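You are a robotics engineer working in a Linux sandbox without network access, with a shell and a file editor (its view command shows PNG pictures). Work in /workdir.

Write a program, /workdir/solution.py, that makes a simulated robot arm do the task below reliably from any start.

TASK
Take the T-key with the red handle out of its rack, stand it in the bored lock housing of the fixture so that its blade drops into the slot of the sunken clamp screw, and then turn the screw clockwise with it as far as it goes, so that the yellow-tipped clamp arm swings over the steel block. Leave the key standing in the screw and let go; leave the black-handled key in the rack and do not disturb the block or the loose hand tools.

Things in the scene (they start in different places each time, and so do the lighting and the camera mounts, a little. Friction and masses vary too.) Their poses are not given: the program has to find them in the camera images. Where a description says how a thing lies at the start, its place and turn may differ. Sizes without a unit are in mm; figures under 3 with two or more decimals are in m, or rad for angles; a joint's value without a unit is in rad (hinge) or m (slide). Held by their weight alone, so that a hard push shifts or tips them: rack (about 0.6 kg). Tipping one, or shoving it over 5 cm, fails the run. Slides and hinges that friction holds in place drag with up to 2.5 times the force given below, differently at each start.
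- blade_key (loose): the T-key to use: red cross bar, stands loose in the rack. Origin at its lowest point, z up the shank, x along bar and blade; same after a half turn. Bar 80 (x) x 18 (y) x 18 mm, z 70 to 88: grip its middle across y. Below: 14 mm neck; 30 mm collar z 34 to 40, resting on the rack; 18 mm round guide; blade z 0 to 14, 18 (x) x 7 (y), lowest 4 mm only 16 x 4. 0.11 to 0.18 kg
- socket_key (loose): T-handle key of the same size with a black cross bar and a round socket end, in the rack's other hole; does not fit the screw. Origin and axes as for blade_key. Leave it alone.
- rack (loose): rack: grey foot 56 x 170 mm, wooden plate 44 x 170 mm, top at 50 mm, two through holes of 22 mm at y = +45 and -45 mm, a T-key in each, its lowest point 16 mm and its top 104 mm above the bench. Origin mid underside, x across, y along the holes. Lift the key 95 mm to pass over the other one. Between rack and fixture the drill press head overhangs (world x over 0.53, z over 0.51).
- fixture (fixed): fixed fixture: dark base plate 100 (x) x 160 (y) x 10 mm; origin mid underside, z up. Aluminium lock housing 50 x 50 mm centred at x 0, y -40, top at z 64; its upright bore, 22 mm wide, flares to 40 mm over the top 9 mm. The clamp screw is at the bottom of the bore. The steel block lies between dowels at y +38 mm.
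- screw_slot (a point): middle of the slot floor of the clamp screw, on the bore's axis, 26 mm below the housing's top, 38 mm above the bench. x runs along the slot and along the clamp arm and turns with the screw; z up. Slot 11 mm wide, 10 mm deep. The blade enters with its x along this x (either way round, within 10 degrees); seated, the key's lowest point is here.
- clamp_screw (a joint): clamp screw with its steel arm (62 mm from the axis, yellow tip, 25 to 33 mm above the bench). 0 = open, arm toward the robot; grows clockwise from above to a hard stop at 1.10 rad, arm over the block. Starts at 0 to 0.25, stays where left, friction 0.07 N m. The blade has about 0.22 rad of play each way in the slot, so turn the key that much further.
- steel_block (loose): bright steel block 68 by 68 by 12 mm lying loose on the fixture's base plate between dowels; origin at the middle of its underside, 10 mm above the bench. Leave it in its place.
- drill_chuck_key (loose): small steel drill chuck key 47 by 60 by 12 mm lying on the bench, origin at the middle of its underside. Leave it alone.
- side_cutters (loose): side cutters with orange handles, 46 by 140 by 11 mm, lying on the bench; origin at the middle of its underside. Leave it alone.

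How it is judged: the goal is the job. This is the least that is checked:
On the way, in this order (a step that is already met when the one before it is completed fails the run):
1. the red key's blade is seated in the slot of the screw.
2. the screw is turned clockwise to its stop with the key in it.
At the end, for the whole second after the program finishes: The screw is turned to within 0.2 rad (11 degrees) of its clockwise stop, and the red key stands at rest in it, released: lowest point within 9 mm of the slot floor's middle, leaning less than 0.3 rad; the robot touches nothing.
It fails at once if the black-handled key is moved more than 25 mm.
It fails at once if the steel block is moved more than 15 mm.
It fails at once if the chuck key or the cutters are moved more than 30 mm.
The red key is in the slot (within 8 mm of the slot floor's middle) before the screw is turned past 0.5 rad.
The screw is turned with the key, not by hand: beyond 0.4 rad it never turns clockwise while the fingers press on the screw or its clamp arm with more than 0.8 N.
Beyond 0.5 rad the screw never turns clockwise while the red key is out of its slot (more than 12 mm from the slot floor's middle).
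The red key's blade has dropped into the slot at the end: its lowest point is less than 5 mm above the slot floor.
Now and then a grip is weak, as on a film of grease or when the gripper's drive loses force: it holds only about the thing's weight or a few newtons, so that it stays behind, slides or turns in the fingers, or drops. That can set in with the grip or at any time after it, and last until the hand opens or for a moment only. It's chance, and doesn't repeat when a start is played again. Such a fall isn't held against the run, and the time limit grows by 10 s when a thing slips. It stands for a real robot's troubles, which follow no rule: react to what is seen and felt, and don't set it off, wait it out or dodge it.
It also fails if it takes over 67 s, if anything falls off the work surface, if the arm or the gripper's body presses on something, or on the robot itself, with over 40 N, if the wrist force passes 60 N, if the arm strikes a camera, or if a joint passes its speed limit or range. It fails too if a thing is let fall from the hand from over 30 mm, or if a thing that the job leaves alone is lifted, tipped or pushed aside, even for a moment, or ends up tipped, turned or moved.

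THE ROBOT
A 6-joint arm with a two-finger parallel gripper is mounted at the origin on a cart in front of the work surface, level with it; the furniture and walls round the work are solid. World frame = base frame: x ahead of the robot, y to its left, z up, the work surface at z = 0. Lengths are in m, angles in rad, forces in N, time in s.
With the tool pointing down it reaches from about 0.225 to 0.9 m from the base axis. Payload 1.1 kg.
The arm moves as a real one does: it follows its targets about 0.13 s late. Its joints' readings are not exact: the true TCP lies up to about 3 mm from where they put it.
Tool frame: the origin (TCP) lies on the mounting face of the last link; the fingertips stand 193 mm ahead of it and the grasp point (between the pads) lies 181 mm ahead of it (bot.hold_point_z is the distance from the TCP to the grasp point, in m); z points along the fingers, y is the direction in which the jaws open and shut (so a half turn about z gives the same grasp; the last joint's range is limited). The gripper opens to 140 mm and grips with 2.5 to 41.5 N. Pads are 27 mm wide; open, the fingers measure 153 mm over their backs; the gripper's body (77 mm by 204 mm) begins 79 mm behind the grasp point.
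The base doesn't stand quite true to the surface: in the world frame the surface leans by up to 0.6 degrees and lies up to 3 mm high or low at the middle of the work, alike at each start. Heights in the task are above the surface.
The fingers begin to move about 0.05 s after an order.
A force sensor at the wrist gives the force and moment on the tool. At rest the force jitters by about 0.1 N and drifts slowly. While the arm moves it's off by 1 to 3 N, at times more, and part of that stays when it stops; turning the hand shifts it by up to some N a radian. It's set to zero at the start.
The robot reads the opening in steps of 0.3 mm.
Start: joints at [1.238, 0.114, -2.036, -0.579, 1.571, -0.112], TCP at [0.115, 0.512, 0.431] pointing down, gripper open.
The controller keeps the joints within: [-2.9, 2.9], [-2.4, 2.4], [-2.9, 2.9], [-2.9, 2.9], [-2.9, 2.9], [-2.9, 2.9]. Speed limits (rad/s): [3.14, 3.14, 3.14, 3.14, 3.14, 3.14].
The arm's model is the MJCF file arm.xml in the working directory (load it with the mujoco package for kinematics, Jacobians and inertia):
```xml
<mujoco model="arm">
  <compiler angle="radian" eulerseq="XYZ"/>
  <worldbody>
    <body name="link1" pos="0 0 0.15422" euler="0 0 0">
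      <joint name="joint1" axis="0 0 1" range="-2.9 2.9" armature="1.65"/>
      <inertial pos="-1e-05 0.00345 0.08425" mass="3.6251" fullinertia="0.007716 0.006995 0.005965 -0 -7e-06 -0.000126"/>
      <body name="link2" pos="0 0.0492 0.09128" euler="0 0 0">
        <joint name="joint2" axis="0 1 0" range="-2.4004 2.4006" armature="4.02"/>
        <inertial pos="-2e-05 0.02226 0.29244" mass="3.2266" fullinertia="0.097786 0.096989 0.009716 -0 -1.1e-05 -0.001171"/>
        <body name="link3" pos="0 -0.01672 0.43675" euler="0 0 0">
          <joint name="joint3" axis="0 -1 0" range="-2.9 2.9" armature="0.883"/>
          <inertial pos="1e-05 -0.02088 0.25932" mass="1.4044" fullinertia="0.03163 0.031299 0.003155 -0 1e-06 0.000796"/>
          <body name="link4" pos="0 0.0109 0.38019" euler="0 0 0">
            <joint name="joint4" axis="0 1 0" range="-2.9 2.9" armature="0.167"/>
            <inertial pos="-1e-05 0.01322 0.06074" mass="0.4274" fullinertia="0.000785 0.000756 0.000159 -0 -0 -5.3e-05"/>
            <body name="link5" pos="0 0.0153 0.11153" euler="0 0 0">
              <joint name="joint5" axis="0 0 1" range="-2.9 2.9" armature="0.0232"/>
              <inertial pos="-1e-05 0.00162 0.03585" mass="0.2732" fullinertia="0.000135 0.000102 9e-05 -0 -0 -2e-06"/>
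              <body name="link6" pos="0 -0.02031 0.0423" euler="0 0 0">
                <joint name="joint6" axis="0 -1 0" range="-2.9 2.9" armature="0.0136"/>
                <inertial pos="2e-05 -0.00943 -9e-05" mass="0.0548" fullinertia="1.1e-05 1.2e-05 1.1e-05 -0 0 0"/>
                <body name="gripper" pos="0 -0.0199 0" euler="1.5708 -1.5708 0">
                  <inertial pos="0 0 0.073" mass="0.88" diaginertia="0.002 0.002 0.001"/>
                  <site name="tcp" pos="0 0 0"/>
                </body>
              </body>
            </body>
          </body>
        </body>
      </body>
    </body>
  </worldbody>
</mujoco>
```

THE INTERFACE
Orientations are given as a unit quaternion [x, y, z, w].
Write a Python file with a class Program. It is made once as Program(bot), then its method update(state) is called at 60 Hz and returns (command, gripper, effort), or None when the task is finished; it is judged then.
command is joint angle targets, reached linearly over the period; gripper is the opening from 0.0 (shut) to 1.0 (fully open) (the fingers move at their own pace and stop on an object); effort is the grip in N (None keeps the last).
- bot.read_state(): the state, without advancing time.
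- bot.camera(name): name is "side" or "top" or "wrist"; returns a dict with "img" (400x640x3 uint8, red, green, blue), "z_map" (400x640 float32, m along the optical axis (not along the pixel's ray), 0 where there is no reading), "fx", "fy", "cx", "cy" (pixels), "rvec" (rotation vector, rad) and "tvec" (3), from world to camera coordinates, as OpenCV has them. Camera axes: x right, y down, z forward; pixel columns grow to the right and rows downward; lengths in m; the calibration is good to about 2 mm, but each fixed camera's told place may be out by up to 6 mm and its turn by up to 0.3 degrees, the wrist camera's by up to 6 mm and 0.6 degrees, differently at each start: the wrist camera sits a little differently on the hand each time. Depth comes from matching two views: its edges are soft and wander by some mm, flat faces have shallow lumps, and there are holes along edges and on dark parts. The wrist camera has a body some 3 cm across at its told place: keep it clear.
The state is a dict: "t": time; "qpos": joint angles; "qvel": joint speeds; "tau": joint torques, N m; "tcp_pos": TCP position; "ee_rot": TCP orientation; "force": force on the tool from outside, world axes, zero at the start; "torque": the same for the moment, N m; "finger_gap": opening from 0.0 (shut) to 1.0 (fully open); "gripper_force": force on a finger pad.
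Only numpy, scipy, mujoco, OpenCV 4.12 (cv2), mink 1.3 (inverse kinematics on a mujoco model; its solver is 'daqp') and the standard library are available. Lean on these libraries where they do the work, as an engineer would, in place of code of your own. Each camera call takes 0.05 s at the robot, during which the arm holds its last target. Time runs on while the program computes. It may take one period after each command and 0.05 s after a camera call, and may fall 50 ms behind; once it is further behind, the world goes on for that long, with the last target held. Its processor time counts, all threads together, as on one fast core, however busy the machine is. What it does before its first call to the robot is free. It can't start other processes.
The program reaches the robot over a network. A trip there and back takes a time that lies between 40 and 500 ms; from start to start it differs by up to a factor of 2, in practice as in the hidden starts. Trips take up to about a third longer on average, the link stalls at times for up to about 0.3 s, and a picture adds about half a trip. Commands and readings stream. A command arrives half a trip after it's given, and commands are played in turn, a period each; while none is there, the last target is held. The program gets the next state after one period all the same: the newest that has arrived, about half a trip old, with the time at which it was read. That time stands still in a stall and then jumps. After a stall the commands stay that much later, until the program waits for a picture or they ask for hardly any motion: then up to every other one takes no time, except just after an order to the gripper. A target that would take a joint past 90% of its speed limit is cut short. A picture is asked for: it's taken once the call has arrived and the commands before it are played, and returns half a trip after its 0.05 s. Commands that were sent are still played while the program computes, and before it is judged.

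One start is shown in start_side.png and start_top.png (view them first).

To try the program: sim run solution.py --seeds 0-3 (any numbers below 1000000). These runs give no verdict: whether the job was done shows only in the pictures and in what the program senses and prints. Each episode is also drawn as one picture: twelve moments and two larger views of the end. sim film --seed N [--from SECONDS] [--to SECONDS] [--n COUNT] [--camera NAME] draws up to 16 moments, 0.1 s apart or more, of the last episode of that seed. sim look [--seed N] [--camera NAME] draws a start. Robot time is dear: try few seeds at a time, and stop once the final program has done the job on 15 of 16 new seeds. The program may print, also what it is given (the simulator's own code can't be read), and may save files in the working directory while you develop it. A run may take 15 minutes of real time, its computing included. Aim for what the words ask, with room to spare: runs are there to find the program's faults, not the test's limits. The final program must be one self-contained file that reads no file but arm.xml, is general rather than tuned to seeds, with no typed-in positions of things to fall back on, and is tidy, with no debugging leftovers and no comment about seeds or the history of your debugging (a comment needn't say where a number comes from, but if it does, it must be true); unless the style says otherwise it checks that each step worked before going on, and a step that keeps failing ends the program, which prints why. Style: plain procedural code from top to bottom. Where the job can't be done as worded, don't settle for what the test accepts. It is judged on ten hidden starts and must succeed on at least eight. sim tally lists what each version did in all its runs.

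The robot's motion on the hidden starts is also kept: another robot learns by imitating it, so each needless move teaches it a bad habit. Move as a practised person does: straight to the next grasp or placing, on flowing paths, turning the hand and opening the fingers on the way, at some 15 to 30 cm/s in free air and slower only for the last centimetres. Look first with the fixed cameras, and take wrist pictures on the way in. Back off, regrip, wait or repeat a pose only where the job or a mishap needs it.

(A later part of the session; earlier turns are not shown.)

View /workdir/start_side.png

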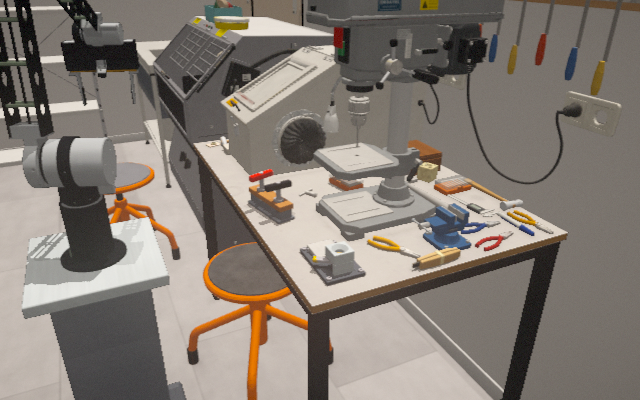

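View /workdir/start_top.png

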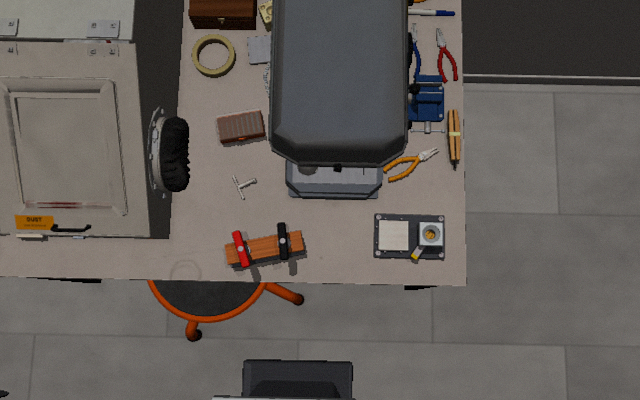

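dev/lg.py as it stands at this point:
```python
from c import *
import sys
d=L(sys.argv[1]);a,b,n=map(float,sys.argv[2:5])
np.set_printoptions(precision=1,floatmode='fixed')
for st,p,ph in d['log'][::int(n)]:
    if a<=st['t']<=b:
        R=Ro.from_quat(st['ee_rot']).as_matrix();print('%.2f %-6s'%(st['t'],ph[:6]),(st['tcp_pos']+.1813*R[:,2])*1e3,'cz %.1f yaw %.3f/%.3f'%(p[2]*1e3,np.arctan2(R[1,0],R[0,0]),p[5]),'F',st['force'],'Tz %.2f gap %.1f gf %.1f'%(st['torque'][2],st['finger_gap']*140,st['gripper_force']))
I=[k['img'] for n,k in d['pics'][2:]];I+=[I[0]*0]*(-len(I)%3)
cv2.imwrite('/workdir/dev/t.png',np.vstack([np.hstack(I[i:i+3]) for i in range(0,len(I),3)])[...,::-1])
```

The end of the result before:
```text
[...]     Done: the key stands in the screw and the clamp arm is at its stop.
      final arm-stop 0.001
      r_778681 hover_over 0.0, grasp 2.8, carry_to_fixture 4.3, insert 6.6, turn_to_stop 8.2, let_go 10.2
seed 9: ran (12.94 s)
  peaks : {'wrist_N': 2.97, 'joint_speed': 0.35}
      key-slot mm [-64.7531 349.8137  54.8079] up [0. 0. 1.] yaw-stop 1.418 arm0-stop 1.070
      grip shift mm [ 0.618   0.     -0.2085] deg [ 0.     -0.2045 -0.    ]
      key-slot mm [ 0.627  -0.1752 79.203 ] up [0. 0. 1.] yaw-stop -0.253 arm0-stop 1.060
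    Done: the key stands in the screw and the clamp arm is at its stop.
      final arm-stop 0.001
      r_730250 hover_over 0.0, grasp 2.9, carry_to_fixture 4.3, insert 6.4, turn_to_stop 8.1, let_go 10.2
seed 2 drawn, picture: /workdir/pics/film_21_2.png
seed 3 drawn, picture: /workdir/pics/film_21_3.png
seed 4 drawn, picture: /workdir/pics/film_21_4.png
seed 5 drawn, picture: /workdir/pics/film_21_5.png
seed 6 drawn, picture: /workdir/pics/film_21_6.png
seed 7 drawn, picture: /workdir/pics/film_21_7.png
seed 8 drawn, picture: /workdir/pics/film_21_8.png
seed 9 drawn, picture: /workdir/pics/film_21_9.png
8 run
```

```bash
cd /workdir; python dev/lg.py r_752813 4.1 5.3 4; echo; python dev/lg.py r_62807 4.4 10.8 6
```

View /workdir/dev/t.png

View /workdir/pics/film_21_9.png

```text
4.14 grasp  [502.5 113.1  92.9] cz 92.2 yaw 0.107/0.107 F [ 1.7 -0.9  0.0] Tz -0.04 gap 22.1 gf 0.0
4.21 carry_ [502.5 113.2  92.9] cz 92.2 yaw 0.107/0.107 F [ 1.8 -0.9  0.5] Tz -0.02 gap 18.1 gf 22.0
4.28 carry_ [502.5 113.1  92.9] cz 92.5 yaw 0.107/0.107 F [ 1.6 -0.7  0.7] Tz -0.02 gap 18.1 gf 22.0
4.34 carry_ [502.5 113.2  92.8] cz 93.7 yaw 0.107/0.107 F [ 1.2 -0.7  2.4] Tz -0.04 gap 18.1 gf 22.0
4.40 carry_ [502.5 113.1  92.8] cz 96.7 yaw 0.107/0.107 F [ 2.1 -1.0  0.9] Tz -0.02 gap 18.1 gf 5.3
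4.47 carry_ [502.4 113.1  92.6] cz 101.9 yaw 0.107/0.107 F [ 1.9 -0.6  0.5] Tz -0.01 gap 18.1 gf 2.9
4.54 carry_ [502.3 113.1  92.6] cz 109.6 yaw 0.107/0.107 F [ 2.1 -0.8  0.3] Tz -0.02 gap 18.1 gf 2.8
4.61 carry_ [501.4 113.0  93.1] cz 119.7 yaw 0.107/0.107 F [ 2.3 -0.4 -0.7] Tz -0.04 gap 18.1 gf 2.8
4.67 carry_ [500.4 112.9  95.4] cz 131.8 yaw 0.107/0.107 F [ 2.4 -0.4 -1.3] Tz -0.05 gap 18.1 gf 2.8
4.74 carry_ [500.3 112.8 100.8] cz 145.5 yaw 0.107/0.107 F [ 2.1  0.5 -0.3] Tz -0.06 gap 18.1 gf 2.8
4.80 carry_ [500.7 112.9 107.8] cz 160.2 yaw 0.107/0.107 F [ 1.4 -0.3 -1.9] Tz -0.04 gap 18.1 gf 2.8
4.87 carry_ [501.0 112.9 117.7] cz 174.8 yaw 0.107/0.106 F [ 0.8 -0.0 -0.6] Tz -0.05 gap 10.2 gf 0.0
4.93 carry_ [501.2 112.9 129.6] cz 185.3 yaw 0.107/0.105 F [ 1.2  0.0 -0.7] Tz -0.04 gap 2.4 gf 0.0
5.01 carry_ [501.4 113.0 144.8] cz 189.3 yaw 0.107/0.105 F [ 1.5 -0.1 -1.0] Tz -0.06 gap 0.5 gf 0.0
5.08 let_go [501.7 112.9 159.3] cz 189.3 yaw 0.107/0.105 F [ 1.7  1.4 -0.4] Tz -0.03 gap 0.5 gf 0.0
5.14 let_go [502.1 112.7 173.4] cz 189.3 yaw 0.106/0.105 F [ 3.1 -0.3  1.4] Tz -0.03 gap 0.5 gf 0.0
5.21 let_go [502.8 112.5 184.1] cz 189.3 yaw 0.106/0.105 F [ 2.2 -1.1  2.0] Tz -0.04 gap 0.5 gf 0.0
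5.28 let_go [502.9 112.3 189.1] cz 189.3 yaw 0.105/0.105 F [ 2.2 -0.8  1.0] Tz -0.06 gap 7.8 gf 0.0

4.49 grasp  [488.3  -6.9  93.9] cz 93.4 yaw 0.247/0.247 F [ 1.5 -2.2 -0.2] Tz 0.07 gap 23.7 gf 0.0
4.59 carry_ [488.2  -6.9  93.9] cz 93.4 yaw 0.247/0.247 F [ 1.5 -2.2  0.2] Tz 0.07 gap 18.1 gf 22.0
4.69 carry_ [488.2  -6.9  93.9] cz 94.8 yaw 0.248/0.247 F [ 1.6 -2.0  0.4] Tz 0.07 gap 18.1 gf 22.0
4.79 carry_ [488.2  -6.9  93.9] cz 100.1 yaw 0.248/0.247 F [ 1.6 -2.2  0.5] Tz 0.07 gap 18.1 gf 22.0
4.89 carry_ [487.2  -6.8  94.2] cz 110.7 yaw 0.248/0.247 F [ 1.7 -1.9 -2.2] Tz 0.08 gap 18.1 gf 22.0
4.99 carry_ [486.1  -6.7  98.5] cz 126.7 yaw 0.247/0.247 F [ 2.2 -2.4 -2.8] Tz 0.07 gap 18.1 gf 22.0
5.09 carry_ [486.2  -6.8 108.9] cz 146.7 yaw 0.247/0.247 F [ 1.9 -2.4 -2.3] Tz 0.07 gap 18.1 gf 22.0
5.19 carry_ [486.2  -6.8 124.3] cz 168.6 yaw 0.247/0.247 F [ 1.1 -2.2 -2.4] Tz 0.06 gap 18.1 gf 22.0
5.29 carry_ [486.4  -6.8 143.7] cz 188.6 yaw 0.247/0.237 F [ 1.5 -1.8 -1.9] Tz 0.07 gap 18.1 gf 22.0
5.39 carry_ [486.8  -7.2 165.5] cz 201.6 yaw 0.247/0.197 F [ 2.0 -2.2 -1.8] Tz 0.07 gap 18.1 gf 22.0
5.49 carry_ [487.4 -10.7 185.7] cz 206.4 yaw 0.234/0.122 F [ 2.3 -2.2  0.1] Tz 0.08 gap 18.1 gf 22.0
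5.59 carry_ [488.0 -21.8 199.9] cz 207.0 yaw 0.196/0.030 F [ 1.9 -1.1  0.4] Tz 0.08 gap 18.1 gf 22.0
5.68 carry_ [488.4 -40.1 205.7] cz 207.0 yaw 0.134/-0.065 F [ 0.9 -1.4  0.3] Tz 0.09 gap 18.1 gf 22.0
5.79 carry_ [488.6 -67.9 207.6] cz 207.0 yaw 0.040/-0.159 F [-0.2 -2.9 -0.8] Tz 0.09 gap 18.1 gf 22.0
5.88 carry_ [488.7 -93.3 207.6] cz 206.8 yaw -0.046/-0.254 F [ 2.2 -2.4 -2.1] Tz 0.09 gap 18.1 gf 22.0
5.99 carry_ [ 489.0 -123.6  207.5] cz 205.2 yaw -0.149/-0.348 F [ 1.1 -1.4 -1.2] Tz 0.11 gap 18.1 gf 22.0
6.09 carry_ [ 489.2 -151.6  207.2] cz 200.6 yaw -0.243/-0.440 F [-0.5 -4.2  0.8] Tz 0.11 gap 18.1 gf 22.0
6.19 carry_ [ 489.6 -179.3  205.7] cz 193.6 yaw -0.337/-0.529 F [-0.4 -2.9 -0.6] Tz 0.12 gap 18.1 gf 22.0
6.29 carry_ [ 490.0 -206.4  201.4] cz 187.3 yaw -0.430/-0.601 F [ 1.2 -3.7 -0.1] Tz 0.12 gap 18.1 gf 22.0
6.39 carry_ [ 490.9 -232.4  194.8] cz 183.8 yaw -0.517/-0.640 F [ 0.5 -3.4 -0.9] Tz 0.14 gap 18.1 gf 22.0
6.49 carry_ [ 491.3 -253.4  188.1] cz 182.9 yaw -0.587/-0.650 F [ 0.3 -3.9 -2.0] Tz 0.12 gap 18.1 gf 22.0
6.75 insert [ 492.8 -271.2  183.1] cz 182.8 yaw -0.648/-0.650 F [ 0.8 -3.7 -1.7] Tz 0.14 gap 18.1 gf 22.0
6.85 insert [ 493.2 -271.5  183.4] cz 182.3 yaw -0.649/-0.650 F [ 0.7 -3.7 -1.4] Tz 0.15 gap 18.1 gf 22.0
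6.95 insert [ 493.4 -271.7  183.3] cz 179.8 yaw -0.649/-0.649 F [ 0.6 -3.5 -1.3] Tz 0.15 gap 18.1 gf 22.0
7.05 insert [ 493.7 -274.3  182.7] cz 175.7 yaw -0.649/-0.647 F [ 0.1 -2.6 -0.9] Tz 0.13 gap 18.1 gf 22.0
7.15 insert [ 494.5 -284.1  180.5] cz 171.3 yaw -0.647/-0.645 F [ 0.6 -3.7 -0.9] Tz 0.14 gap 18.1 gf 22.0
7.25 insert [ 495.2 -300.0  176.3] cz 166.0 yaw -0.647/-0.644 F [ 0.4 -3.8 -2.2] Tz 0.13 gap 18.1 gf 22.0
7.35 insert [ 495.7 -317.1  171.3] cz 158.4 yaw -0.646/-0.643 F [ 0.2 -4.3 -0.5] Tz 0.15 gap 18.1 gf 22.0
7.45 insert [ 496.2 -329.9  165.8] cz 150.1 yaw -0.646/-0.643 F [ 0.4 -4.7 -0.8] Tz 0.14 gap 18.1 gf 22.0
7.55 insert [ 496.5 -334.9  158.8] cz 142.9 yaw -0.646/-0.643 F [ 0.3 -4.9 -1.6] Tz 0.14 gap 18.1 gf 22.0
7.65 insert [ 497.1 -335.7  151.4] cz 138.1 yaw -0.644/-0.643 F [ 0.9 -3.9 -1.6] Tz 0.15 gap 18.1 gf 22.0
7.75 insert [ 496.6 -335.3  143.9] cz 134.0 yaw -0.644/-0.643 F [ 0.9 -4.1 -1.6] Tz 0.15 gap 18.1 gf 22.0
7.85 insert [ 496.5 -335.2  138.6] cz 130.0 yaw -0.644/-0.643 F [ 0.5 -3.8 -1.2] Tz 0.14 gap 18.1 gf 22.0
7.95 insert [ 496.6 -335.3  134.6] cz 126.2 yaw -0.644/-0.643 F [ 0.5 -4.3 -1.0] Tz 0.14 gap 18.1 gf 22.0
8.05 insert [ 496.7 -335.4  130.7] cz 123.8 yaw -0.644/-0.643 F [ 0.6 -4.2 -1.6] Tz 0.16 gap 18.1 gf 22.0
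8.15 insert [ 496.6 -335.3  126.8] cz 123.4 yaw -0.644/-0.643 F [ 0.2 -4.2 -1.1] Tz 0.15 gap 18.1 gf 22.0
8.24 turn_t [ 496.4 -335.1  124.3] cz 123.4 yaw -0.644/-0.645 F [ 0.8 -3.9 -1.8] Tz 0.14 gap 18.1 gf 22.0
8.35 turn_t [ 496.5 -335.2  123.4] cz 123.4 yaw -0.644/-0.681 F [ 0.6 -4.1 -1.5] Tz 0.14 gap 18.1 gf 22.0
8.45 turn_t [ 496.6 -335.3  123.5] cz 123.4 yaw -0.650/-0.772 F [ 0.5 -3.8 -1.3] Tz 0.15 gap 18.1 gf 22.0
8.55 turn_t [ 496.5 -335.3  123.5] cz 123.4 yaw -0.690/-0.882 F [ 0.3 -4.1 -0.9] Tz 0.16 gap 18.1 gf 22.0
8.65 turn_t [ 496.4 -335.4  123.5] cz 123.4 yaw -0.772/-0.992 F [ 0.6 -4.1 -0.7] Tz 0.14 gap 18.1 gf 22.0
8.75 turn_t [ 496.4 -335.4  123.5] cz 123.4 yaw -0.874/-1.102 F [-0.1 -4.4 -0.7] Tz 0.16 gap 18.1 gf 22.0
8.85 turn_t [ 496.4 -335.4  123.6] cz 123.4 yaw -0.981/-1.212 F [ 1.2 -5.9 -2.0] Tz 0.32 gap 18.1 gf 22.0
8.95 turn_t [ 496.5 -335.4  123.6] cz 123.4 yaw -1.090/-1.322 F [ 0.5 -5.1 -2.4] Tz 0.30 gap 18.1 gf 22.0
9.05 turn_t [ 496.5 -335.5  123.6] cz 123.4 yaw -1.200/-1.432 F [ 0.8 -6.2 -2.1] Tz 0.33 gap 18.1 gf 22.0
9.15 turn_t [ 496.4 -335.5  123.6] cz 123.4 yaw -1.310/-1.542 F [-0.1 -5.6 -1.8] Tz 0.33 gap 18.1 gf 22.0
9.25 turn_t [ 496.4 -335.5  123.6] cz 123.4 yaw -1.420/-1.652 F [-0.2 -6.8 -2.4] Tz 0.33 gap 18.1 gf 22.0
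9.35 turn_t [ 496.4 -335.5  123.6] cz 123.4 yaw -1.530/-1.759 F [ 0.6 -5.7 -3.0] Tz 0.35 gap 18.1 gf 22.0
9.45 turn_t [ 496.3 -335.6  123.6] cz 123.4 yaw -1.640/-1.840 F [-0.5 -5.7 -2.5] Tz 0.34 gap 18.1 gf 22.0
9.55 turn_t [ 496.3 -335.6  123.6] cz 123.4 yaw -1.744/-1.881 F [-0.8 -5.5 -2.1] Tz 0.32 gap 18.1 gf 22.0
9.65 turn_t [ 496.3 -335.6  123.6] cz 123.4 yaw -1.822/-1.911 F [-0.6 -5.5 -2.5] Tz 0.31 gap 18.1 gf 22.0
9.75 turn_t [ 496.3 -335.6  123.6] cz 123.4 yaw -1.871/-1.941 F [-1.3 -6.1 -2.4] Tz 0.30 gap 18.1 gf 22.0
9.81 turn_t [ 496.3 -335.6  123.6] cz 123.4 yaw -1.892/-1.971 F [-1.0 -5.8 -1.8] Tz 0.30 gap 18.1 gf 22.0
9.95 turn_t [ 496.3 -335.6  123.6] cz 123.4 yaw -1.933/-2.001 F [-1.5 -5.9 -2.7] Tz 0.30 gap 18.1 gf 22.0
10.05 turn_t [ 496.3 -335.6  123.6] cz 123.4 yaw -1.957/-2.031 F [-1.2 -5.6 -1.9] Tz 0.30 gap 18.1 gf 22.0
10.15 turn_t [ 496.3 -335.6  123.6] cz 123.4 yaw -1.984/-2.061 F [-1.3 -6.1 -1.5] Tz 0.30 gap 18.1 gf 22.0
10.25 turn_t [ 496.4 -335.6  123.6] cz 123.4 yaw -2.014/-2.091 F [-1.4 -6.8 -2.2] Tz 0.40 gap 18.1 gf 22.0
10.35 let_go [ 496.4 -335.7  123.6] cz 123.4 yaw -2.043/-2.106 F [-1.9 -7.0 -3.0] Tz 0.50 gap 18.1 gf 22.0
10.45 let_go [ 496.4 -335.7  123.6] cz 123.4 yaw -2.073/-2.106 F [-1.5 -7.4 -3.2] Tz 0.59 gap 18.1 gf 22.1
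10.55 let_go [ 496.5 -335.0  123.3] cz 123.4 yaw -2.097/-2.106 F [-2.9 -3.7 -0.3] Tz 0.15 gap 24.0 gf 0.0
10.65 let_go [ 496.6 -334.7  123.3] cz 123.6 yaw -2.104/-2.106 F [-2.7 -4.4  0.3] Tz 0.15 gap 43.4 gf 0.0
10.75 let_go [ 496.6 -334.7  123.3] cz 127.3 yaw -2.106/-2.106 F [-3.1 -4.2  0.2] Tz 0.15 gap 57.7 gf 0.0
```

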